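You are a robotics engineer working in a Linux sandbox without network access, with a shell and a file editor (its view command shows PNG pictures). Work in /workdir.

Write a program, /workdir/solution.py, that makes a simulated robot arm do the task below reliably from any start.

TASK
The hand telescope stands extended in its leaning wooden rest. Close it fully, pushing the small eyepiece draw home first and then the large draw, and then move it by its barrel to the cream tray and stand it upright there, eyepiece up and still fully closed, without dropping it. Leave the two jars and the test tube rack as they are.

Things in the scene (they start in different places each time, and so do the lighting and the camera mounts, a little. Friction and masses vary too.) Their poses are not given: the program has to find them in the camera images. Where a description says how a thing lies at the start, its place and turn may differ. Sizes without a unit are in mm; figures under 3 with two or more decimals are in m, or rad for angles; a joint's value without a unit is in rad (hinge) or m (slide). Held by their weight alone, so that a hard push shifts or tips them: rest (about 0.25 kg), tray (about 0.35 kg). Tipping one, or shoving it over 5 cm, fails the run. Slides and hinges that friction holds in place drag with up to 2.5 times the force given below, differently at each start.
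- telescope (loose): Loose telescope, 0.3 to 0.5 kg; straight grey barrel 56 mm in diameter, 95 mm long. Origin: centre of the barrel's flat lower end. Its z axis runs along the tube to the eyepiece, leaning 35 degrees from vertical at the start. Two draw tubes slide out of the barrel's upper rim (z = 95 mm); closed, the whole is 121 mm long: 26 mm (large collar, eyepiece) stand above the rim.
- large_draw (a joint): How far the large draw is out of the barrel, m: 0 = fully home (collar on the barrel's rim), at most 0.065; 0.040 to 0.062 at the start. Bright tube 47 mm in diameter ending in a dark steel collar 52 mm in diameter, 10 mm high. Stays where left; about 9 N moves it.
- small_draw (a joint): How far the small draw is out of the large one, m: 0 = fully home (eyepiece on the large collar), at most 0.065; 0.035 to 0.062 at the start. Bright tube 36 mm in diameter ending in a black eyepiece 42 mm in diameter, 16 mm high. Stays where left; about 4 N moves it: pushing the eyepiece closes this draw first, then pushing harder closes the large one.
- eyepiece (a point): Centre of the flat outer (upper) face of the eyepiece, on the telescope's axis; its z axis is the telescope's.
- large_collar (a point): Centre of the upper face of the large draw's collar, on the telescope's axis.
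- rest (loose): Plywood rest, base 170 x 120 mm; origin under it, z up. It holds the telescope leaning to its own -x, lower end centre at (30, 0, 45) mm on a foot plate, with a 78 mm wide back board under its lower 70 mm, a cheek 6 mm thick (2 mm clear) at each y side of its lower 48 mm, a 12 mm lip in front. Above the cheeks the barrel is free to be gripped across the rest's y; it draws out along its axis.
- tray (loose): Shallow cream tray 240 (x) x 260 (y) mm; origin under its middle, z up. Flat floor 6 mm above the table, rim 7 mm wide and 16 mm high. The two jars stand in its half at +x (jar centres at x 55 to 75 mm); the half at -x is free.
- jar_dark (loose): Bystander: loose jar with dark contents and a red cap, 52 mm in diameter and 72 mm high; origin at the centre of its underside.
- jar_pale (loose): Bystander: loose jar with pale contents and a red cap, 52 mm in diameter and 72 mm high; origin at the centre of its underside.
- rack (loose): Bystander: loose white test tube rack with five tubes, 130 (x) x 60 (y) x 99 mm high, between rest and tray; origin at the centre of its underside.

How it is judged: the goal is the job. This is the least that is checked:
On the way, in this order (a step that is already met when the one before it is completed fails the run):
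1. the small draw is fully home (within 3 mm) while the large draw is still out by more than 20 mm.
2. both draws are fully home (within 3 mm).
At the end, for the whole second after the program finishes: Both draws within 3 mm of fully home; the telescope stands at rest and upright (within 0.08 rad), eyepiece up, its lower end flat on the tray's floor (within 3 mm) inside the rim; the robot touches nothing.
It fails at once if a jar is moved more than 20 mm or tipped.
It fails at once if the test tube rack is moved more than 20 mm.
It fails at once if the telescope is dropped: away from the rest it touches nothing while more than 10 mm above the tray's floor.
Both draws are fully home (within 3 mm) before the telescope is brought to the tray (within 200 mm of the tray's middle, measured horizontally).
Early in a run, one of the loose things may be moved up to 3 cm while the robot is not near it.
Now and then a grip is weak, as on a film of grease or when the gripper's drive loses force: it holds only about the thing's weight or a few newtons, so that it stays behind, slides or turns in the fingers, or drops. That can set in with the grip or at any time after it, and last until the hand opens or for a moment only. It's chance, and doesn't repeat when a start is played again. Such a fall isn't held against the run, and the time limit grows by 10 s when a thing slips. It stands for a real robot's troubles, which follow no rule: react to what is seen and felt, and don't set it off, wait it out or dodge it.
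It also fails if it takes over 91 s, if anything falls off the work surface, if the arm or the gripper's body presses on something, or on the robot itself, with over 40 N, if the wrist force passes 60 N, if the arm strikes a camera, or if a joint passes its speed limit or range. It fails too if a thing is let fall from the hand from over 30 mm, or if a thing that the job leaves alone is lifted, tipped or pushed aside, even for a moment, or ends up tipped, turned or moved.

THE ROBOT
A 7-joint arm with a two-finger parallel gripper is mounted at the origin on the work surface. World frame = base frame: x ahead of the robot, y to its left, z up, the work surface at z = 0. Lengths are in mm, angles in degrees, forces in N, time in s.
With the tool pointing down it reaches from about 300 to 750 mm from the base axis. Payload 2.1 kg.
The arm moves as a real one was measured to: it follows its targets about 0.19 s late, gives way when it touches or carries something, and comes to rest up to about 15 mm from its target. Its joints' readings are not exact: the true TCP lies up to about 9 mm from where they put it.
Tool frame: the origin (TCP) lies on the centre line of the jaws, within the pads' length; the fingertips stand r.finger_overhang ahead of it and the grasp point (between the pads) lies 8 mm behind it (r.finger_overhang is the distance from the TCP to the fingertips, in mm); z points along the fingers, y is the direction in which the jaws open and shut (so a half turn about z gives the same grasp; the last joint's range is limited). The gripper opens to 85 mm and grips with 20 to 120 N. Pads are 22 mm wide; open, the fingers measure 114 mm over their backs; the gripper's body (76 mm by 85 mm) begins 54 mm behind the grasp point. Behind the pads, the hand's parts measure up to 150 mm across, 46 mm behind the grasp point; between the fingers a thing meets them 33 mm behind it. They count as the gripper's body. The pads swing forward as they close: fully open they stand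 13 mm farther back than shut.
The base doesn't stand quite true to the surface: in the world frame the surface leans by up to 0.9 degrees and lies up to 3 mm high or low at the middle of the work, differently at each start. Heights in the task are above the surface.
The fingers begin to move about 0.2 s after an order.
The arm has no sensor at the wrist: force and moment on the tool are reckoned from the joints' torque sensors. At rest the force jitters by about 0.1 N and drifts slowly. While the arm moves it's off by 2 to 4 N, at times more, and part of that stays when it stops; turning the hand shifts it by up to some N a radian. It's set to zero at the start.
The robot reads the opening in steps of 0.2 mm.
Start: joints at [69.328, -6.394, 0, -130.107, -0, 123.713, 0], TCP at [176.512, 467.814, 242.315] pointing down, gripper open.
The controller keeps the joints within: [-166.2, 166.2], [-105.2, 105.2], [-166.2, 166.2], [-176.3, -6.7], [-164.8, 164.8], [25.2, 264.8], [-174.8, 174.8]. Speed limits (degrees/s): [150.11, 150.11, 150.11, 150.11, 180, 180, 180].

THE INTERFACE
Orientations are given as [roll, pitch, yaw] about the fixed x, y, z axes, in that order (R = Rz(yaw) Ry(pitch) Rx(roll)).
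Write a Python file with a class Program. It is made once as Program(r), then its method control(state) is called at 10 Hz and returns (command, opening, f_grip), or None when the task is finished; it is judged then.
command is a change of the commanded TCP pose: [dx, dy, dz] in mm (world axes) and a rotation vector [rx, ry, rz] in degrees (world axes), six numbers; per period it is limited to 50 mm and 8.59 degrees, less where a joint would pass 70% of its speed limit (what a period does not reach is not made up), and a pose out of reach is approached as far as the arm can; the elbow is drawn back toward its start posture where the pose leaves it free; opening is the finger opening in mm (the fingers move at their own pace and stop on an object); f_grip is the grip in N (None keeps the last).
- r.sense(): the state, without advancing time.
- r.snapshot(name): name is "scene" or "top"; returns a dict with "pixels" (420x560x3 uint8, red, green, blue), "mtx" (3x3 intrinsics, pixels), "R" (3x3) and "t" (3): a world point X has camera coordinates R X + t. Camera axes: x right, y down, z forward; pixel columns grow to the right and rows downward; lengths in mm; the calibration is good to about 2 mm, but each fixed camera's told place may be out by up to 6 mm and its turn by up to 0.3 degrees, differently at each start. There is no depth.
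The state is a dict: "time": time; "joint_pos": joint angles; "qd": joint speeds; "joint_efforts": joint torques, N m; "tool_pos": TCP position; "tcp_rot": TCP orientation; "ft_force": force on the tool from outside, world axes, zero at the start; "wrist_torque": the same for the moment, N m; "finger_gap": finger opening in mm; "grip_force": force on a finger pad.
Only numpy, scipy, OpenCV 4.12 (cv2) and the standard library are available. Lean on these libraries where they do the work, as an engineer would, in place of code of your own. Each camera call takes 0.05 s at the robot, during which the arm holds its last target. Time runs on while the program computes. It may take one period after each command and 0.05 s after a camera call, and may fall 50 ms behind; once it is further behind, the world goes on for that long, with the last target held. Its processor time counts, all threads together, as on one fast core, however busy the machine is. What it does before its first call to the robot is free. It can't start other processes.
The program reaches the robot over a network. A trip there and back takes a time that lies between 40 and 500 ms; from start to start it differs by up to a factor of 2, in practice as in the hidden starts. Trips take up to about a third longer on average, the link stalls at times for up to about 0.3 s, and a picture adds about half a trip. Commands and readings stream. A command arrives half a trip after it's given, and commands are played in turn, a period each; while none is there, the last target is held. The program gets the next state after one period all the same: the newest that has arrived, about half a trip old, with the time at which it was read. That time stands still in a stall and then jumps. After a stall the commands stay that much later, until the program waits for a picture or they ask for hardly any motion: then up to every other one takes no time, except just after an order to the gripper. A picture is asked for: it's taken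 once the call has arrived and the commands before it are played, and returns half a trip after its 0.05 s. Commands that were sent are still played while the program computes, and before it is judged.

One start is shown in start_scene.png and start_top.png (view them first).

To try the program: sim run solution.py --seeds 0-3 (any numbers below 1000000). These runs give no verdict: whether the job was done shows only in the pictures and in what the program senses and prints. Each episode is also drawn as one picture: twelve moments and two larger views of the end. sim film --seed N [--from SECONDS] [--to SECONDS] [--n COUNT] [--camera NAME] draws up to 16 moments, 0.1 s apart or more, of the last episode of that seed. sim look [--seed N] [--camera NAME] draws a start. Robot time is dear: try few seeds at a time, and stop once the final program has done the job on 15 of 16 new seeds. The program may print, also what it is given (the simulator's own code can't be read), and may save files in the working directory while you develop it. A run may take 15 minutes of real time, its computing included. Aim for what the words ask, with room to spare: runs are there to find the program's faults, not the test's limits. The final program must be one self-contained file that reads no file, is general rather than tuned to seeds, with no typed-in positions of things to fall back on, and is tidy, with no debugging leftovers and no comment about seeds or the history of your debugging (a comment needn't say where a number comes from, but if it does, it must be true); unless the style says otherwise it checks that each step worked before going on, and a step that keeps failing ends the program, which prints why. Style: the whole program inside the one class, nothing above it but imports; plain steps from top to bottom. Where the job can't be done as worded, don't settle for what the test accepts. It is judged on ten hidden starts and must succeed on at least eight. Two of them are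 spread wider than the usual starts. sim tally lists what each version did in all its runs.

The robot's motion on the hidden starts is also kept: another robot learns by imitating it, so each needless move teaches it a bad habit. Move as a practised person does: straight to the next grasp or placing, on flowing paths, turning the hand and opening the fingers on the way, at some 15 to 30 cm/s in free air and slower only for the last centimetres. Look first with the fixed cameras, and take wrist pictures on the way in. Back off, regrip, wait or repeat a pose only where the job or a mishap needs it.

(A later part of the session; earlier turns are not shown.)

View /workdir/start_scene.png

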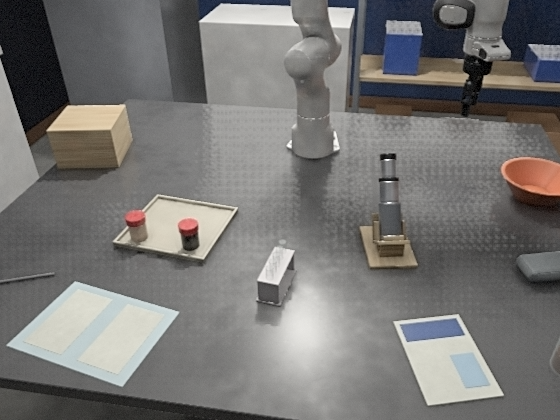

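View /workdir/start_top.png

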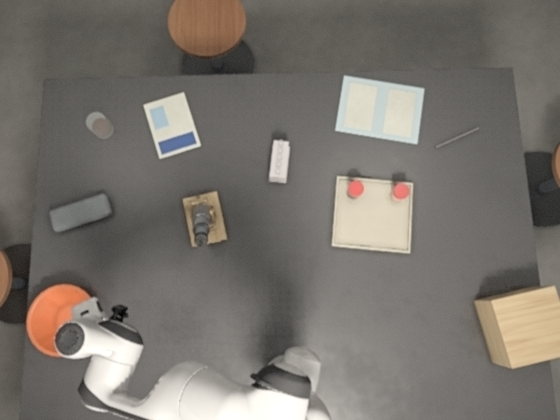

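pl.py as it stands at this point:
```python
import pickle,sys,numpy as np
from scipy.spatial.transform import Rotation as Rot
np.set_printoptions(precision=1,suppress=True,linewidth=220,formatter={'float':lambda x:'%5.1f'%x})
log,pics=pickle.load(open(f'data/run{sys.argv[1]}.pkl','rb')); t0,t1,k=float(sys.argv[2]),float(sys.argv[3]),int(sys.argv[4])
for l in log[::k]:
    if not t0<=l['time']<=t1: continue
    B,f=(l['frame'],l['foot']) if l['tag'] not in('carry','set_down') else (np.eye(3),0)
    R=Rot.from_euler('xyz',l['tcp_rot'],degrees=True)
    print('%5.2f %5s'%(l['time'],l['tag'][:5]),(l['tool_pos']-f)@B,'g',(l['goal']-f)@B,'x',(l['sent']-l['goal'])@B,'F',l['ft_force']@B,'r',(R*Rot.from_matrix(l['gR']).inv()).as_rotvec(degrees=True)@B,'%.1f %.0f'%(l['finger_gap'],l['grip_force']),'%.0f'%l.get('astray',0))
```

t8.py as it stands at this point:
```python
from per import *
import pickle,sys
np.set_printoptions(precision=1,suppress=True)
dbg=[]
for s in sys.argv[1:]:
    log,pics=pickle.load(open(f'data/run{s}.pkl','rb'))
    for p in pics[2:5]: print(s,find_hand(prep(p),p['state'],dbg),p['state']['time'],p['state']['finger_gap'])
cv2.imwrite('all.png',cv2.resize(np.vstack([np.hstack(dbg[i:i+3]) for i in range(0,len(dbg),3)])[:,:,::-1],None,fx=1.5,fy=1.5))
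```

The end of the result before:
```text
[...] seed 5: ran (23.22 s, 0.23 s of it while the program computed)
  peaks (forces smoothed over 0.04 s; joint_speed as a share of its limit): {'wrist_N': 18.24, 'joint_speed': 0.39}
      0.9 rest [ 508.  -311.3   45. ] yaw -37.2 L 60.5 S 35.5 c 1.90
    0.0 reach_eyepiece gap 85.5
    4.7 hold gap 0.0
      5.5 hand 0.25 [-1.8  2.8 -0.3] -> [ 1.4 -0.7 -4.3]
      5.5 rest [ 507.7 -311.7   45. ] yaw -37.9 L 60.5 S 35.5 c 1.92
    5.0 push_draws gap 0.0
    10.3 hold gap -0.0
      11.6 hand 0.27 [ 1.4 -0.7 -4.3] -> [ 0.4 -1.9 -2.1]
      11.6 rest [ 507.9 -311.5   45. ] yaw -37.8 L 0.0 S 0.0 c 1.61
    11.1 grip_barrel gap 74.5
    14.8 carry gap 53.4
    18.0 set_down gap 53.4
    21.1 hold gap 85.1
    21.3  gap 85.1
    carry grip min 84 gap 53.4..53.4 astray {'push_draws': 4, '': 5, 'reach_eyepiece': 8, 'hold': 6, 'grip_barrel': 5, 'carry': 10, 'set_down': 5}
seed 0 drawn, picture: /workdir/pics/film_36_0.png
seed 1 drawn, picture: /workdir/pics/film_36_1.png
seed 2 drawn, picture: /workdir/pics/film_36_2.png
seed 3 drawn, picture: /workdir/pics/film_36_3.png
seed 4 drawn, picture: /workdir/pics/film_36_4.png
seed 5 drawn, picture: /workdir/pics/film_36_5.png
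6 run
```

```bash
cd /workdir; python3 pl.py 3 5 21 3; echo; python3 pl.py 2 4 13 3; echo; python3 pl.py 4 4 11.5 2; python3 t8.py 1 2 3
```

View /workdir/all.png

View /workdir/pics/film_36_3.png

```text
 5.36 push_ [  0.6   0.2 262.1] g [  4.0  -0.7 237.8] x [ -0.3  -2.0   2.0] F [ -0.9  -0.7  -0.9] r [  0.6  -0.2   0.1] 0.0 0 2
 5.64 push_ [  3.0   0.2 257.1] g [  4.4  -0.0 222.6] x [ -0.3  -2.5   1.8] F [ -1.0  -1.7  -0.2] r [  0.4  -0.6   0.1] 0.0 0 1
 5.96 push_ [  4.9   1.9 233.2] g [  4.4  -0.0 222.6] x [ -6.6   1.2  -5.6] F [ -0.5  -2.0  -0.9] r [  0.2  -0.5   0.1] 0.0 0 1
 6.26 push_ [  1.4   2.2 221.2] g [  4.4  -0.0 212.1] x [ -6.6   1.2  -5.5] F [  2.3  -0.9   6.6] r [  0.5   0.4  -0.0] -0.0 3 1
 6.56 push_ [  1.5   1.7 220.9] g [  4.3   0.3 199.6] x [ -6.3   1.0  -5.2] F [  0.8   0.2   7.6] r [  0.4   0.2  -0.1] -0.0 3 1
 6.86 push_ [  1.7   1.8 213.5] g [  4.2   0.3 183.1] x [ -8.0   2.0  -7.1] F [ -1.0   0.3   7.3] r [  0.4  -0.0  -0.1] -0.0 3 1
 7.16 push_ [  2.0   2.1 198.4] g [  4.0   0.2 180.7] x [ -8.8   2.5  -7.8] F [  0.4  -0.7   7.3] r [  0.3  -0.1  -0.1] -0.0 4 1
 7.46 push_ [  2.0   2.2 183.2] g [  3.9   0.1 180.6] x [ -9.0   2.5  -7.7] F [  0.8  -0.8   6.6] r [  0.3   0.1  -0.0] -0.0 3 1
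 7.76 push_ [  2.0   2.1 181.6] g [  3.9   0.1 180.6] x [ -8.2   2.1  -6.9] F [  1.5  -1.1   6.2] r [  0.3   0.1   0.0] -0.0 3 1
 8.06 push_ [  2.1   1.9 181.6] g [  3.9   0.2 180.6] x [ -7.6   1.8  -6.4] F [  1.3  -0.7   5.9] r [  0.2   0.1   0.0] -0.0 3 1
 8.35 push_ [  2.1   1.7 181.7] g [  3.9   0.4 180.5] x [ -7.1   1.5  -5.9] F [  0.9  -0.8   5.3] r [  0.1   0.0   0.1] -0.0 3 1
 8.65 push_ [  2.1   1.5 181.7] g [  3.9   0.5 180.5] x [ -6.6   1.2  -5.3] F [  0.6  -0.5   4.8] r [  0.1   0.0   0.1] -0.0 3 1
 8.95 push_ [  2.1   1.3 181.8] g [  3.8   0.6 180.5] x [ -6.0   0.9  -4.7] F [  0.4  -0.0   4.5] r [  0.0   0.0   0.1] -0.0 3 1
 9.26 push_ [  2.2   1.3 181.8] g [  3.8   0.7 180.5] x [ -5.5   0.6  -4.2] F [  0.2   0.1   4.3] r [  0.0  -0.0   0.1] -0.0 2 1
 9.55 push_ [  2.2   1.3 181.8] g [  3.8   0.8 180.5] x [ -5.1   0.4  -3.8] F [  0.0   0.1   4.0] r [ -0.0  -0.0   0.1] -0.0 2 1
 9.85 push_ [  2.2   1.2 181.9] g [  3.8   0.8 180.5] x [ -4.8   0.2  -3.4] F [ -0.0   0.2   3.7] r [ -0.1  -0.0   0.1] -0.0 2 1
10.16 push_ [  2.2   1.1 181.9] g [  3.8   0.9 180.5] x [ -4.5   0.0  -3.1] F [  0.1   0.2   3.5] r [ -0.1  -0.1   0.1] -0.0 2 1
10.46 push_ [  2.2   1.0 181.9] g [  3.8   0.9 180.5] x [ -4.2  -0.1  -2.8] F [ -0.4   0.3   3.5] r [ -0.1  -0.1   0.2] -0.0 2 1
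10.74 push_ [  2.2   1.0 181.9] g [  3.8   1.0 180.4] x [ -4.0  -0.3  -2.6] F [ -0.4   0.3   3.2] r [ -0.1  -0.1   0.2] -0.0 2 1
11.05 push_ [  2.2   1.0 182.0] g [  3.8   1.0 180.4] x [ -3.8  -0.4  -2.3] F [ -0.4   0.3   3.1] r [ -0.2  -0.1   0.2] -0.0 2 1
11.34 push_ [  2.2   0.9 182.0] g [  3.8   1.0 180.4] x [ -3.6  -0.5  -2.1] F [ -0.6   0.3   2.8] r [ -0.2  -0.1   0.2] -0.0 2 1
11.66 push_ [  2.2   0.8 182.0] g [  3.8   1.1 180.4] x [ -3.3  -0.7  -1.7] F [ -0.8   0.5   2.6] r [ -0.2  -0.1   0.2] -0.0 2 1
11.96 push_ [  2.2   0.8 182.0] g [  3.7   1.1 180.4] x [ -3.0  -0.9  -1.4] F [ -0.9   0.5   2.3] r [ -0.2  -0.1   0.2] -0.0 1 1
12.25 push_ [  2.3   0.8 182.0] g [  3.7   1.1 180.4] x [ -2.7  -1.1  -1.0] F [ -1.0   0.4   2.0] r [ -0.3  -0.1   0.2] -0.0 1 1
12.56 push_ [  2.3   0.7 182.1] g [  3.7   1.2 180.4] x [ -2.4  -1.3  -0.7] F [ -1.1   0.5   1.8] r [ -0.3  -0.1   0.2] -0.0 1 1
12.86 push_ [  2.3   0.7 182.1] g [  3.7   1.2 180.4] x [ -2.0  -1.5  -0.3] F [ -1.3   0.6   1.6] r [ -0.3  -0.1   0.2] -0.0 1 1
13.14 push_ [  2.3   0.6 182.1] g [  3.7   1.2 180.4] x [ -1.7  -1.7   0.1] F [ -1.5   0.7   1.3] r [ -0.3  -0.1   0.2] -0.0 1 1
13.45 push_ [  2.3   0.6 182.2] g [  3.7   1.3 180.4] x [ -1.4  -1.9   0.5] F [ -1.6   0.6   1.0] r [ -0.3  -0.1   0.2] -0.0 1 1
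13.74 push_ [  2.3   0.5 182.2] g [  3.7   1.3 180.4] x [ -1.0  -2.1   1.0] F [ -1.5   0.6   0.6] r [ -0.3  -0.1   0.2] -0.0 1 1
14.05 push_ [  2.4   0.5 182.2] g [  3.7   1.3 180.3] x [ -0.7  -2.3   1.4] F [ -1.5   0.7   0.4] r [ -0.3  -0.1   0.2] -0.0 1 1
14.34 push_ [  2.4   0.4 182.3] g [  3.6   1.4 180.3] x [ -0.4  -2.5   1.7] F [ -1.6   0.8   0.1] r [ -0.3  -0.1   0.2] -0.0 1 1
14.66 push_ [  2.4   0.4 182.3] g [  3.6   1.4 180.3] x [ -0.0  -2.7   2.1] F [ -1.9   0.9  -0.0] r [ -0.4  -0.1   0.2] -0.0 0 1
14.95 push_ [  2.4   0.4 182.3] g [  3.6   1.4 180.3] x [  0.2  -2.9   2.4] F [ -1.9   0.8  -0.2] r [ -0.4  -0.2   0.2] -0.0 0 1
15.26 push_ [  2.5   0.4 182.3] g [  3.6   1.4 180.3] x [  0.4  -3.0   2.6] F [ -1.8   0.6  -0.2] r [ -0.4  -0.2   0.2] -0.0 0 1
15.55 push_ [  2.5   0.4 182.3] g [  3.6   1.4 180.2] x [  0.5  -3.0   2.7] F [ -1.7   0.3  -0.4] r [ -0.4  -0.2   0.2] -0.0 0 1
15.86 push_ [  2.5   0.3 182.3] g [  3.5   1.5 180.2] x [  0.8  -3.2   3.1] F [ -1.3  -0.4  -1.0] r [ -0.4  -0.2   0.2] 0.0 0 1
16.14 push_ [  2.5   0.3 182.4] g [  3.5   1.5 180.2] x [  1.2  -3.5   3.6] F [ -1.3  -0.5  -0.8] r [ -0.4  -0.2   0.2] 0.0 0 1
16.45 push_ [  2.5   0.2 182.4] g [  3.5   1.5 180.2] x [ -5.0   0.4  -3.9] F [ -1.2  -0.6  -0.6] r [ -0.4  -0.2   0.2] 0.0 0 1
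16.76 push_ [  2.5   0.2 182.5] g [  3.6   1.6 176.7] x [-17.5   8.3 -18.9] F [ -1.4  -0.5  -0.6] r [ -0.4  -0.2   0.2] 0.0 0 1
17.06 push_ [  1.3   1.4 180.2] g [  4.0   1.1 166.2] x [-17.5   8.3 -18.7] F [  4.1  -0.9   7.2] r [ -0.2  -0.0   0.1] -0.0 3 1
17.36 push_ [  0.2   4.1 172.8] g [  4.9  -0.7 151.7] x [-14.3   6.2 -14.8] F [  5.2  -0.9  12.2] r [  0.3   0.1  -0.1] -0.0 5 1
17.62 push_ [  0.4   4.0 165.4] g [  5.0  -1.1 135.2] x [-13.8   5.9 -14.0] F [  5.3  -1.0  11.5] r [  0.2   0.0  -0.1] -0.0 6 1
17.95 push_ [  1.4   2.3 153.6] g [  4.6  -0.4 135.1] x [-17.5   8.2 -18.1] F [  4.7  -0.2  11.7] r [  0.0  -0.2  -0.1] -0.0 6 1
18.26 push_ [  1.7   2.3 139.6] g [  4.2  -0.1 135.1] x [-19.9   9.6 -20.7] F [  6.0  -2.0  11.7] r [  0.2  -0.1  -0.1] -0.0 6 1
18.56 push_ [  1.7   2.6 134.8] g [  4.2  -0.1 135.1] x [-19.9   9.6 -20.6] F [  7.4  -2.6  10.9] r [  0.3   0.0  -0.1] -0.0 6 1
18.86 push_ [  1.8   2.8 133.4] g [  4.1  -0.3 132.1] x [-19.9   9.5 -20.5] F [  7.5  -1.4  10.4] r [  0.3   0.1  -0.0] -0.0 5 1
19.16 push_ [  1.8   2.8 132.9] g [  4.1  -0.3 129.1] x [-19.9   9.5 -20.5] F [  7.0  -1.5  10.7] r [  0.3   0.1  -0.0] -0.0 6 1
19.46 push_ [  2.0   2.6 131.3] g [  4.0  -0.3 126.1] x [-19.9   9.6 -20.5] F [  6.5  -0.8  14.9] r [  0.2   0.0  -0.0] -0.0 7 1
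19.75 push_ [  2.1   2.5 131.1] g [  3.9  -0.2 133.9] x [-10.1   3.5  -9.4] F [  6.9  -0.6  16.7] r [  0.2  -0.1  -0.0] -0.0 8 1
20.06  hold [  2.5   2.1 130.9] g [  3.8  -0.1 139.0] x [ -0.3  -2.5   1.8] F [  5.7   0.9  15.8] r [  0.2  -0.2  -0.0] -0.0 7 1
20.35  hold [  3.1   1.3 132.0] g [  3.8  -0.1 139.0] x [ -0.3  -2.5   1.8] F [ -0.0   0.8   2.5] r [  0.0  -0.3  -0.0] 6.0 1 1
20.66  hold [  2.2  -0.9 134.1] g [  3.8  -0.1 139.0] x [ -0.3  -2.5   1.8] F [ -0.8  -0.8  -1.0] r [ -0.2  -0.3  -0.2] 52.0 0 1

 4.47 push_ [ 12.4 -16.5 289.0] g [  6.4  -1.8 264.4] x [  3.5  -2.1   3.0] F [  0.8  -0.7   1.2] r [ -1.3   0.1  -0.0] 0.0 0 4
 4.78 push_ [ 12.2 -14.3 286.9] g [  4.4  -0.0 251.1] x [  2.3  -2.2  -0.3] F [ -0.0  -1.3   0.6] r [ -0.8  -0.0  -0.2] 0.0 0 1
 5.08 push_ [  7.0  -7.3 268.3] g [  4.4  -0.0 247.6] x [ -0.9  -4.7  -6.1] F [ -0.4  -1.6   1.0] r [ -0.1  -0.1  -0.2] 0.0 0 1
 5.38 push_ [  2.5  -5.8 250.1] g [  4.4  -0.0 237.1] x [ -0.9  -4.8  -6.0] F [ -1.3  -1.9   2.0] r [ -0.8   0.1  -0.1] 0.0 0 1
 5.68 push_ [  0.7  -7.2 242.3] g [  4.4  -0.0 222.6] x [  1.0  -3.3  -2.4] F [ -0.2  -2.4   6.0] r [ -1.0   0.2  -0.1] 0.0 3 1
 5.97 push_ [  0.7  -5.4 240.9] g [  4.4  -0.9 206.1] x [ -0.3  -4.4  -4.8] F [ -0.9  -2.6   7.6] r [ -0.6   0.2  -0.3] 0.0 3 1
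 6.25 push_ [  2.6  -3.4 232.2] g [  3.6  -2.1 194.1] x [ -1.8  -5.6  -7.2] F [ -0.0  -1.7   6.3] r [ -0.2  -0.0  -0.7] 0.0 3 1
 6.55 push_ [  2.5  -4.2 214.3] g [  3.2  -2.3 193.4] x [ -2.0  -5.9  -7.4] F [  0.0  -2.3   7.2] r [ -0.3  -0.1  -0.7] -0.0 3 1
 6.89 push_ [  2.0  -5.3 197.5] g [  3.4  -1.6 193.4] x [ -7.5 -10.3 -16.1] F [  1.2  -0.7   6.6] r [ -0.5  -0.2  -0.6] -0.0 3 1
 7.14 push_ [  2.0  -5.3 196.5] g [  3.4  -1.4 186.4] x [-10.2 -12.4 -20.4] F [  0.7  -1.3   6.9] r [ -0.5  -0.2  -0.6] -0.0 3 1
 7.47 push_ [ -0.4  -7.8 189.7] g [  4.3  -0.4 175.9] x [-10.1 -12.4 -20.1] F [  1.4  -0.5   7.2] r [ -1.0   0.1  -0.4] -0.0 3 1
 7.78 push_ [ -2.1  -6.4 183.4] g [  5.9  -0.2 159.4] x [ -6.9  -9.9 -14.8] F [  1.0  -1.8  11.9] r [ -0.9   0.1  -0.4] -0.0 6 1
 8.06 push_ [ -1.6  -5.3 176.8] g [  6.1  -0.9 142.9] x [ -7.3 -10.2 -15.2] F [  0.6  -0.6  12.9] r [ -0.7   0.1  -0.5] -0.0 6 1
 8.37 push_ [  0.8  -3.7 164.8] g [  5.1  -2.0 135.1] x [ -9.4 -11.9 -18.2] F [  0.7  -1.9  12.8] r [ -0.5  -0.1  -0.5] -0.0 6 1
 8.68 push_ [  1.6  -4.2 147.2] g [  4.0  -2.2 135.1] x [-13.7 -15.3 -24.0] F [  1.7  -1.6  12.5] r [ -0.6  -0.3  -0.4] -0.0 6 1
 8.98 push_ [  1.5  -5.0 136.1] g [  3.8  -1.8 135.1] x [-13.8 -15.3 -23.7] F [  4.1   0.4  11.8] r [ -0.7  -0.3  -0.4] -0.0 6 1
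 9.28 push_ [  1.5  -5.4 132.1] g [  3.8  -1.4 133.1] x [-13.8 -15.3 -23.6] F [  5.2  -0.2  11.4] r [ -0.7  -0.3  -0.4] -0.0 6 1
 9.58 push_ [  1.5  -5.4 131.7] g [  3.8  -1.3 130.1] x [-13.8 -15.3 -23.6] F [  5.0  -0.5  11.9] r [ -0.7  -0.2  -0.4] -0.0 5 1
 9.89 push_ [  1.5  -5.4 130.2] g [  3.8  -1.3 127.1] x [-13.8 -15.3 -23.5] F [  4.5  -0.7  11.6] r [ -0.7  -0.2  -0.4] -0.0 6 1
10.19 push_ [  1.6  -5.5 127.1] g [  3.8  -1.2 124.1] x [-13.8 -15.3 -23.4] F [  5.0  -0.5  11.3] r [ -0.7  -0.3  -0.4] -0.0 6 1
10.45 push_ [  1.6  -5.6 124.5] g [  3.7  -1.2 121.1] x [-13.8 -15.3 -23.4] F [  5.2  -0.3  11.5] r [ -0.7  -0.3  -0.4] -0.0 6 1
10.78 push_ [  1.6  -5.3 123.7] g [  3.7  -1.3 118.1] x [-13.8 -15.3 -23.4] F [  4.7  -1.5  14.6] r [ -0.6  -0.3  -0.4] -0.0 7 1
11.06 push_ [  1.6  -4.9 123.6] g [  3.7  -1.5 115.1] x [-13.9 -15.3 -23.4] F [  4.9  -2.5  16.4] r [ -0.5  -0.3  -0.3] -0.0 8 1
11.39 push_ [  1.5  -4.6 123.4] g [  3.7  -1.8 130.0] x [ -0.5  -4.7  -3.8] F [  4.9  -3.4  19.8] r [ -0.4  -0.3  -0.3] -0.0 10 1
11.68  hold [  1.7  -4.0 123.6] g [  3.7  -1.8 131.5] x [  3.9  -1.1   2.7] F [  3.2  -3.6  15.3] r [ -0.3  -0.4  -0.3] -0.0 8 1
11.97  hold [  3.1  -3.3 125.1] g [  3.7  -1.8 131.5] x [  3.9  -1.1   2.7] F [ -0.0  -1.7   0.5] r [ -0.1  -0.5  -0.4] 13.2 0 1
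12.28  hold [  5.5  -2.0 127.8] g [  3.7  -1.8 131.5] x [  3.9  -1.1   2.7] F [ -0.9  -1.7  -0.4] r [  0.2  -0.6  -0.6] 59.2 0 1

 4.29 push_ [  3.4   2.3 274.8] g [  4.4   0.0 231.7] x [  3.1   0.4   1.8] F [  0.2   2.6  -0.8] r [  0.1   0.4  -0.0] 0.0 0 1
 4.47 push_ [  3.5   1.3 270.3] g [  4.4   0.0 229.1] x [  0.6  -0.1  -1.1] F [  0.3   3.5   0.3] r [  0.0   0.4  -0.1] 0.0 0 1
 4.69 push_ [  3.8   0.0 258.3] g [  4.4   0.0 229.1] x [ -4.0  -1.6  -6.6] F [  0.0   2.9  -0.5] r [ -0.1   0.1  -0.5] 0.0 0 1
 4.89 push_ [  2.0  -1.9 243.0] g [  4.4   0.0 222.1] x [ -4.0  -1.6  -6.5] F [  0.7   3.8  -0.8] r [ -0.3  -0.0  -0.8] 0.0 0 1
 5.08 push_ [ -1.2  -2.7 232.1] g [  4.4  -0.0 215.1] x [ -4.0  -1.6  -6.4] F [  0.2   4.2  -0.8] r [ -0.5   0.1  -0.8] 0.0 0 1
 5.28 push_ [ -4.7  -3.4 227.0] g [  4.4   0.0 206.1] x [ -1.6  -0.8  -3.5] F [  1.5   2.8   0.5] r [ -0.8   0.5  -0.6] 0.0 0 1
 5.48 push_ [ -5.0  -3.3 226.1] g [  4.4   0.0 195.1] x [ -0.1  -0.3  -1.8] F [  1.0   3.0   5.4] r [ -0.8   0.5  -0.6] 0.0 3 1
 5.69 push_ [ -5.1  -3.4 223.9] g [  4.4   0.0 191.1] x [ -1.6  -0.8  -3.5] F [  0.6   3.1   5.5] r [ -0.7   0.4  -0.7] 0.0 3 1
 5.86 push_ [ -4.9  -3.3 218.9] g [  4.4   0.0 191.1] x [-11.5  -4.0 -15.1] F [  1.1   2.5   5.3] r [ -0.7   0.3  -0.8] 0.0 3 1
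 6.08 push_ [ -1.3  -2.3 210.9] g [  3.1  -0.4 187.6] x [-16.7  -5.6 -20.9] F [  0.5   2.8   4.8] r [ -0.5  -0.1  -0.8] -0.0 3 1
 6.28 push_ [ -0.5  -2.2 202.5] g [  1.8  -0.6 180.6] x [-16.7  -5.6 -20.9] F [  1.8   2.5   6.0] r [ -0.6  -0.2  -0.8] -0.0 3 1
 6.49 push_ [ -2.6  -3.1 194.3] g [  2.0  -0.5 173.6] x [-16.7  -5.5 -20.7] F [  3.0   3.5   5.9] r [ -0.8   0.1  -0.8] -0.0 3 1
 6.67 push_ [ -7.2  -4.4 185.1] g [  4.3   0.3 162.6] x [-10.9  -3.7 -14.0] F [  5.8   3.1   5.0] r [ -1.0   0.4  -0.7] -0.0 3 1
 6.88 push_ [ -6.9  -4.4 181.5] g [  5.2   0.7 151.6] x [ -8.8  -3.0 -11.6] F [  5.2   2.5  10.4] r [ -1.1   0.4  -0.8] -0.0 6 1
 7.09 push_ [ -6.8  -4.5 177.8] g [  5.5   0.8 140.6] x [ -9.6  -3.3 -12.5] F [  4.7   2.4  11.5] r [ -1.0   0.3  -0.8] -0.0 6 1
 7.28 push_ [ -6.0  -4.2 172.5] g [  5.3   0.7 135.1] x [-12.5  -4.1 -15.6] F [  3.3   3.0  10.6] r [ -1.0   0.3  -0.7] -0.0 6 1
 7.49 push_ [ -1.7  -2.9 166.0] g [  3.6   0.2 135.1] x [-16.8  -5.4 -20.5] F [  1.6   2.8  10.7] r [ -0.9  -0.1  -0.7] -0.0 6 1
 7.68 push_ [  0.6  -2.7 157.0] g [  1.7  -0.2 135.1] x [-18.9  -6.0 -22.7] F [  2.0   2.3  11.2] r [ -0.9  -0.2  -0.6] -0.0 6 1
 7.89 push_ [  0.9  -2.9 144.8] g [  0.7  -0.3 135.1] x [-18.9  -6.0 -22.6] F [  4.9   3.5  10.1] r [ -0.9  -0.3  -0.6] -0.0 6 1
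 8.08 push_ [  0.9  -3.0 137.6] g [  0.3  -0.2 134.1] x [-19.0  -5.9 -22.5] F [  6.2   3.9  10.7] r [ -1.0  -0.3  -0.6] -0.0 6 1
 8.27 push_ [  0.8  -3.1 134.0] g [  0.3  -0.2 132.1] x [-19.0  -6.0 -22.5] F [  8.0   4.4  10.7] r [ -0.9  -0.5  -0.7] -0.0 6 1
 8.47 push_ [  0.8  -3.1 132.9] g [  0.2  -0.2 130.1] x [-19.1  -6.0 -22.5] F [  7.6   4.1  10.8] r [ -0.8  -0.6  -0.8] -0.0 5 1
 8.69 push_ [  0.8  -3.0 132.8] g [  0.2  -0.2 128.1] x [-19.1  -6.0 -22.5] F [  7.8   3.8  10.8] r [ -0.8  -0.6  -0.8] -0.0 5 1
 8.88 push_ [  0.8  -3.1 131.9] g [  0.2  -0.2 126.1] x [-19.1  -6.0 -22.5] F [  8.0   3.0  11.1] r [ -0.8  -0.6  -0.8] -0.0 6 1
 9.08 push_ [  0.7  -3.1 130.2] g [  0.2  -0.1 124.1] x [-19.1  -6.0 -22.5] F [  8.2   2.7  11.3] r [ -0.7  -0.7  -0.8] -0.0 6 1
 9.28 push_ [  0.8  -3.1 128.5] g [  0.1  -0.1 122.1] x [-19.2  -6.0 -22.5] F [  8.1   2.9  11.6] r [ -0.7  -0.7  -0.9] -0.0 6 1
 9.45 push_ [  0.9  -3.1 126.8] g [  0.1  -0.1 120.1] x [-19.2  -6.0 -22.4] F [  8.5   2.8  12.2] r [ -0.7  -0.8  -0.8] -0.0 6 1
 9.68 push_ [  1.1  -3.1 125.0] g [  0.0  -0.1 118.1] x [-19.2  -6.0 -22.4] F [  8.0   2.0  15.0] r [ -0.7  -0.8  -0.8] -0.0 7 1
 9.87 push_ [  1.1  -3.1 125.0] g [ -0.0  -0.1 121.1] x [-13.7  -4.4 -16.4] F [  8.0   1.7  14.9] r [ -0.7  -0.8  -0.8] -0.0 7 1
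10.08 push_ [  1.0  -3.1 124.9] g [ -0.0  -0.1 131.5] x [ -2.6  -1.0  -4.3] F [  8.1   1.9  15.7] r [ -0.7  -0.8  -0.8] -0.0 8 1
10.28  hold [  1.0  -3.1 124.9] g [ -0.0  -0.1 133.0] x [  2.9   0.6   1.7] F [  7.9   1.7  17.2] r [ -0.7  -0.8  -0.8] -0.0 9 1
10.48  hold [  1.3  -2.9 124.9] g [ -0.0  -0.1 133.0] x [  2.9   0.6   1.7] F [  6.0   1.4  16.6] r [ -0.7  -0.8  -0.8] -0.0 8 1
10.69  hold [  1.9  -2.4 125.6] g [ -0.0  -0.1 133.0] x [  2.9   0.6   1.7] F [  2.4   2.5   2.8] r [ -0.6  -0.9  -0.8] -0.0 1 1
10.89  hold [  1.4  -0.3 126.4] g [ -0.0  -0.1 133.0] x [  2.9   0.6   1.7] F [  0.5   3.8   0.0] r [ -0.5  -0.9  -0.7] 25.9 0 1
11.07 grip_ [-10.9  -1.7 134.6] g [-12.2  -2.3 140.6] x [  2.4   0.5   1.7] F [  0.5   3.4  -0.5] r [ -0.4  -0.9  -0.6] 53.2 0 2
1 (0.30330270528793335, array([5.3, 7. ])) 6.3167 0.0
1 (0.3514798581600189, array([6.1, 7.9])) 13.2583 85.077
1 (0.27243077754974365, array([ 5.7, -2.4])) 23.6083 85.077
2 (0.12871809303760529, array([-13.7,  -2.6])) 4.2833 0.0
2 (0.2819710969924927, array([6.1, 1.7])) 12.85 85.077
2 (0.21589282155036926, array([ 8.8, -3.2])) 22.9583 85.077
3 (0.1306118667125702, array([-1.8,  5.5])) 5.1583 0.0
3 (0.26775842905044556, array([2.8, 6.5])) 21.2333 85.077
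3 (0.2518211901187897, array([ 3.5, -6.9])) 31.075 85.077
```

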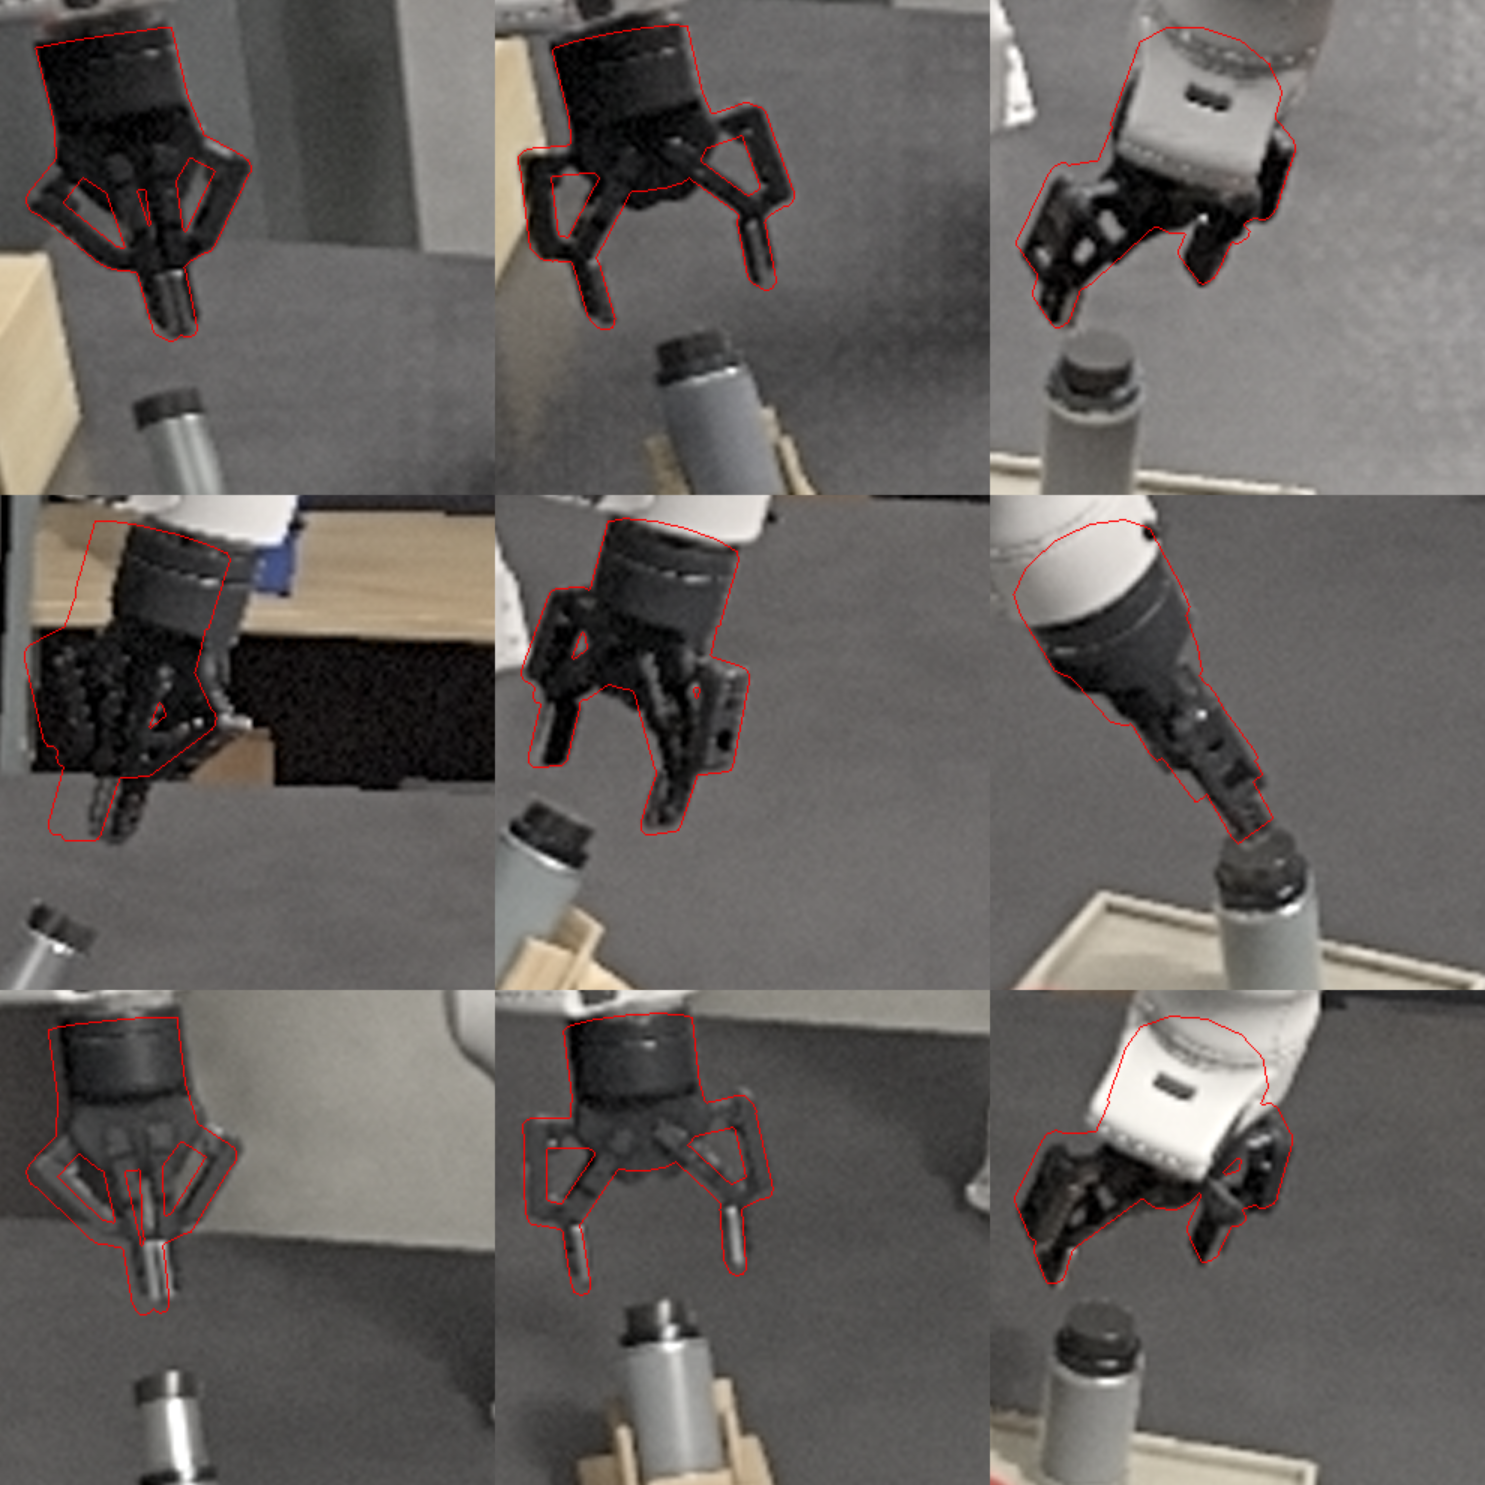

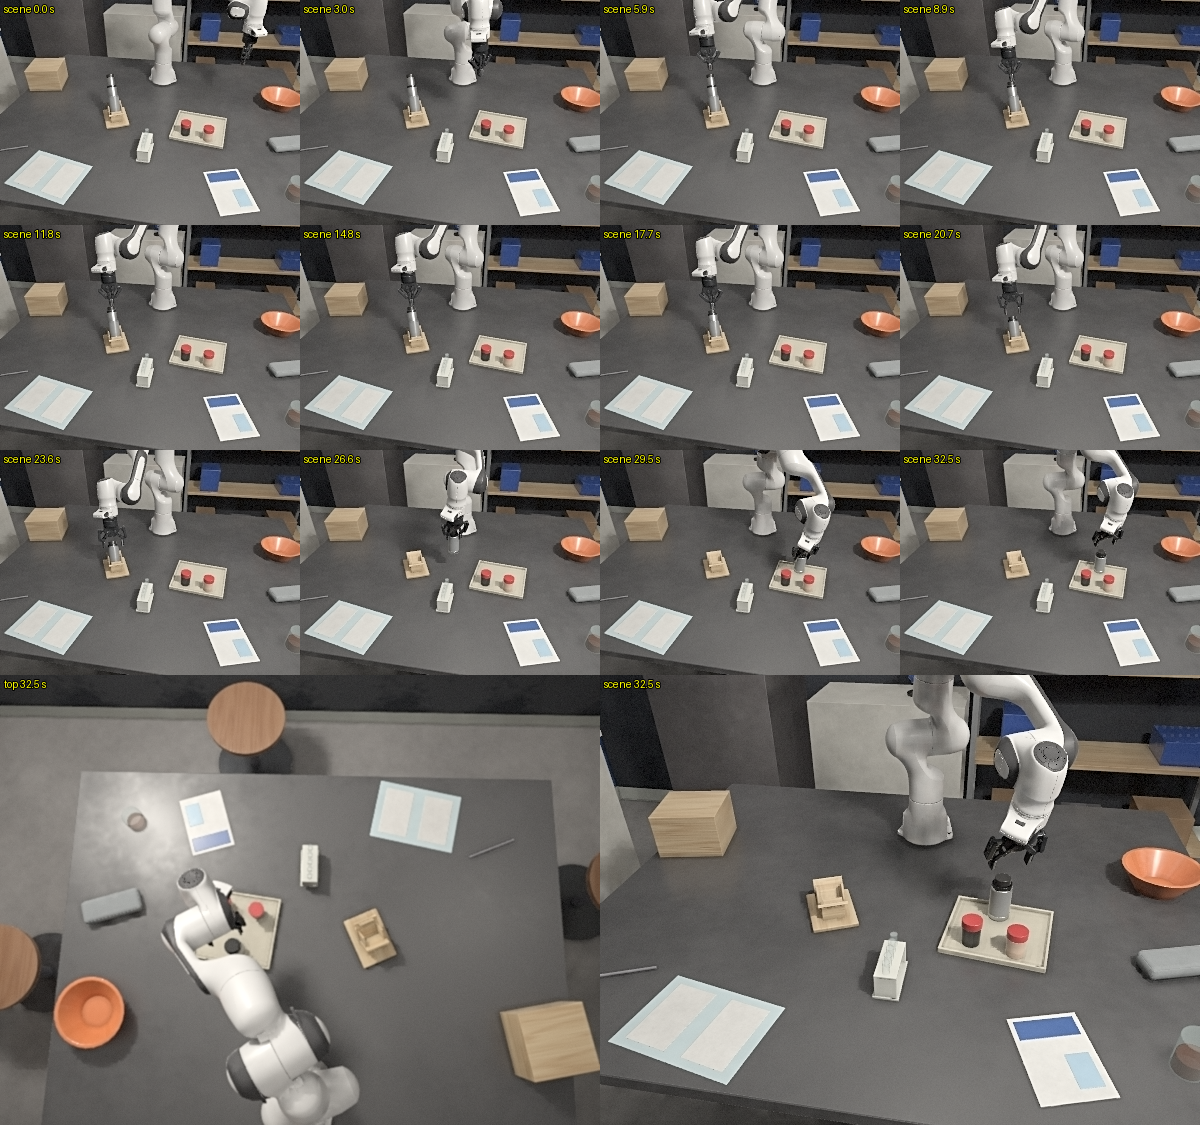

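```bash
cd /workdir; sim film --seed 3 --from 24.3 --to 28.5 --n 4 --camera top; sim film --seed 3 --from 24.3 --to 28.5 --n 4 --camera side;  python3 pl.py 3 22.5 31 2
```

```text
picture: /workdir/pics/part_0_3.png
22.53 grip_ [ -3.7   3.8 104.6] g [  0.0  -0.0  77.0] x [  4.9  -4.6   5.3] F [ -0.9  -1.7  -0.0] r [  0.3   0.4   0.1] 85.1 0 2
22.73 grip_ [ -2.1   3.0  91.6] g [ -0.0   0.0  77.0] x [  4.7  -5.0   5.2] F [ -0.1  -1.1  -0.1] r [  0.3   0.3   0.1] 85.1 0 1
22.92 grip_ [ -1.5   1.4  85.5] g [ -0.0   0.0  77.0] x [  4.6  -4.7   5.3] F [ -0.4  -0.8  -0.5] r [  0.3   0.3   0.0] 85.1 0 1
23.12 grip_ [ -0.7   0.0  84.7] g [ -0.0   0.0  77.0] x [  4.4  -3.8   5.1] F [ -0.2  -1.1  -0.6] r [  0.2   0.2   0.0] 85.1 0 2
23.32 grip_ [ -0.2  -0.2  84.7] g [ -0.0   0.0  77.0] x [  4.0  -3.3   4.5] F [  0.1  -1.1  -1.0] r [  0.2   0.2   0.0] 85.1 0 2
23.52 grip_ [  0.5   0.2  84.4] g [ -0.0   0.0  77.0] x [  4.2  -3.6   1.5] F [ -0.6  -0.8  -1.2] r [  0.2   0.1   0.1] 85.1 0 5
23.73 grip_ [  1.2   0.6  84.0] g [ -0.0   0.0  77.0] x [  3.9  -4.2  -0.2] F [ -0.4  -0.6  -0.8] r [  0.2   0.1   0.1] 85.1 0 3
23.93 grip_ [  1.5   1.0  82.5] g [ -0.0   0.0  77.0] x [  3.4  -4.5  -0.5] F [ -0.5  -0.7  -0.0] r [  0.1   0.0   0.1] 85.1 0 1
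24.13 grip_ [  0.7   1.3  80.1] g [ -0.0   0.0  77.0] x [  3.2  -4.5  -0.5] F [ -0.4  -0.7  -0.7] r [  0.1   0.0   0.1] 71.6 0 1
24.32 carry [450.4 -207.4 115.7] g [449.3 -205.6 111.2] x [  7.5  -3.6   8.5] F [ -1.3  -1.4  -1.6] r [ -0.4  -0.4  -0.1] 51.3 83 4
24.53 carry [450.3 -207.4 115.3] g [445.4 -207.3 117.4] x [  6.8  -2.7   8.0] F [ -2.0  -0.2   2.6] r [ -0.4  -0.4  -0.1] 51.3 84 2
24.72 carry [450.4 -207.5 115.4] g [437.5 -210.8 132.1] x [  6.9  -2.3   7.1] F [ -2.7   0.0   1.1] r [ -0.4  -0.4  -0.0] 51.3 84 2
24.93 carry [450.4 -207.6 115.5] g [437.4 -210.9 155.9] x [  7.2  -2.1   6.0] F [ -0.2   1.2  -3.3] r [  1.2  -4.0  -0.0] 51.3 84 2
25.12 carry [449.6 -209.5 117.6] g [443.9 -206.0 185.2] x [  6.6  -1.4   5.2] F [  0.3   0.7  -6.2] r [  4.0 -10.2  -0.2] 51.3 84 3
25.33 carry [444.3 -211.8 131.2] g [447.5 -180.6 201.4] x [  4.7  -0.7   4.4] F [ -0.5  -2.8  -6.5] r [  5.7 -13.2   0.7] 51.3 84 4
25.53 carry [447.1 -206.8 160.0] g [447.7 -134.8 204.0] x [  1.7  -2.3   5.9] F [ -0.1  -1.9  -6.6] r [  5.4 -11.4   1.1] 51.3 84 7
25.73 carry [453.5 -190.8 187.1] g [447.7 -87.3 202.4] x [ -0.2  -4.9   7.1] F [  0.4  -1.9  -4.8] r [  4.6  -9.9   0.8] 51.3 84 8
25.93 carry [454.5 -154.9 194.9] g [447.8 -40.2 195.7] x [ -1.6  -5.5   8.9] F [  0.8  -2.1  -6.1] r [  5.0 -10.0   0.2] 51.3 84 6
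26.13 carry [451.6 -107.0 194.7] g [447.9   6.6 187.0] x [ -2.4  -5.4  10.1] F [  0.8  -1.2  -6.3] r [  5.1  -9.7   0.1] 51.3 84 6
26.32 carry [445.3 -61.1 193.8] g [447.6  53.4 177.9] x [ -2.3  -5.2  10.4] F [ -0.5  -1.1  -5.9] r [  4.7  -9.4   0.1] 51.3 84 5
26.53 carry [440.5 -13.2 191.5] g [445.4 100.1 168.5] x [ -1.9  -5.1  10.1] F [  0.9  -1.7  -5.8] r [  3.4  -7.6   0.0] 51.3 84 7
26.73 carry [438.7  30.6 184.3] g [441.4 146.6 158.9] x [ -1.4  -5.0   9.8] F [ -0.4  -2.3  -6.7] r [  2.0  -4.5  -0.0] 51.3 84 8
26.93 carry [439.1  78.7 173.3] g [437.1 193.0 149.3] x [ -1.0  -4.8   9.7] F [  0.7  -1.5  -6.0] r [  1.0  -2.0  -0.1] 51.3 84 6
27.13 carry [438.5 123.3 161.9] g [433.1 235.9 139.0] x [ -0.7  -4.6   9.8] F [  0.5  -3.1  -6.4] r [  0.5  -1.2   0.0] 51.3 84 4
27.33 carry [434.9 167.1 152.8] g [431.4 254.0 124.3] x [ -0.4  -4.4  10.0] F [  0.1  -2.2  -6.4] r [ -0.1  -1.0   0.2] 51.3 84 4
27.53 carry [430.8 210.6 144.2] g [431.3 254.8 108.8] x [ -0.1  -4.2  10.1] F [ -0.3  -0.3  -6.4] r [ -0.4  -1.0   0.4] 51.3 84 4
27.73 set_d [425.7 242.3 133.2] g [431.3 254.8 101.8] x [  0.5  -3.9  10.4] F [  0.7  -0.0  -6.0] r [ -0.6  -0.5   0.6] 51.3 84 6
27.93 set_d [423.7 248.1 118.5] g [431.3 254.8  94.8] x [  2.4  -2.5  10.7] F [  0.2  -1.0  -5.0] r [ -0.9   0.5   0.5] 51.3 84 8
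28.12 set_d [426.1 244.4 107.0] g [431.3 254.8  87.8] x [  3.8   1.2  10.8] F [ -0.5  -1.1  -6.1] r [ -1.1   0.8  -0.1] 51.3 84 7
28.32 set_d [428.5 244.1 100.8] g [431.3 254.8  80.8] x [  3.8   3.0  10.9] F [  1.0  -1.9  -5.6] r [ -1.2   0.6  -0.3] 51.3 84 6
28.53 set_d [430.1 247.7  95.1] g [431.3 254.8  73.8] x [  3.8   3.0  10.9] F [  0.4  -1.5  -5.6] r [ -0.9   0.3  -0.4] 51.3 84 6
28.73 set_d [430.3 251.3  88.4] g [431.3 254.8  69.3] x [  3.9   3.1  10.9] F [  0.3  -1.3  -5.9] r [ -0.7   0.0  -0.4] 51.3 84 6
28.93 set_d [430.6 252.2  84.3] g [431.3 254.8  67.3] x [  3.8   3.1  10.9] F [  0.1  -1.2  -2.3] r [ -0.8   0.0  -0.6] 51.3 84 6
29.13 set_d [431.1 252.6  84.2] g [431.3 254.8  80.1] x [  2.6   2.7   4.2] F [ -2.0  -2.2   4.3] r [ -0.8  -0.0  -0.7] 51.3 85 6
29.33 set_d [431.6 252.9  84.2] g [431.3 254.8  80.1] x [  2.6   2.7   4.2] F [ -2.8  -2.9   6.0] r [ -0.8  -0.1  -0.8] 51.3 85 6
29.52 set_d [431.6 252.8  83.4] g [431.3 254.8  80.7] x [  2.5   3.3   3.2] F [  0.7  -1.1  -1.3] r [ -0.8   0.0  -0.8] 63.1 0 4
29.73 set_d [431.5 252.9  83.1] g [431.3 254.8  93.2] x [  2.5   4.0   2.2] F [  1.0  -1.0  -0.7] r [ -0.8   0.1  -0.8] 84.9 0 2
29.93 set_d [431.3 253.2  82.8] g [431.3 254.8 121.3] x [  2.5   4.2   1.8] F [  1.1  -1.0  -0.4] r [ -0.7   0.2  -0.7] 85.1 0 1
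30.13 set_d [432.8 255.2  84.3] g [431.3 254.8 150.6] x [  2.1   3.9   1.8] F [ -0.1  -1.8  -1.3] r [ -0.3   0.1  -0.4] 85.1 0 2
30.32 set_d [437.6 258.4  97.1] g [431.3 254.8 168.2] x [ -0.5   2.3   1.9] F [  0.6  -1.8  -3.5] r [  0.2  -0.5  -0.3] 85.1 0 5
30.52  hold [157.4 428.2 -13.1] g [174.2 427.6  27.1] x [ -0.7   2.2   2.7] F [ -2.0  -0.8  -1.7] r [ -0.1  -0.9  -0.2] 85.1 0 4
30.73       [172.7 427.8  11.7] g [174.2 427.6  27.1] x [ -1.3   2.3   3.0] F [  0.3  -1.0   0.0] r [ -0.2  -1.1  -0.1] 85.1 0 3
refused: cameras: scene, top
```

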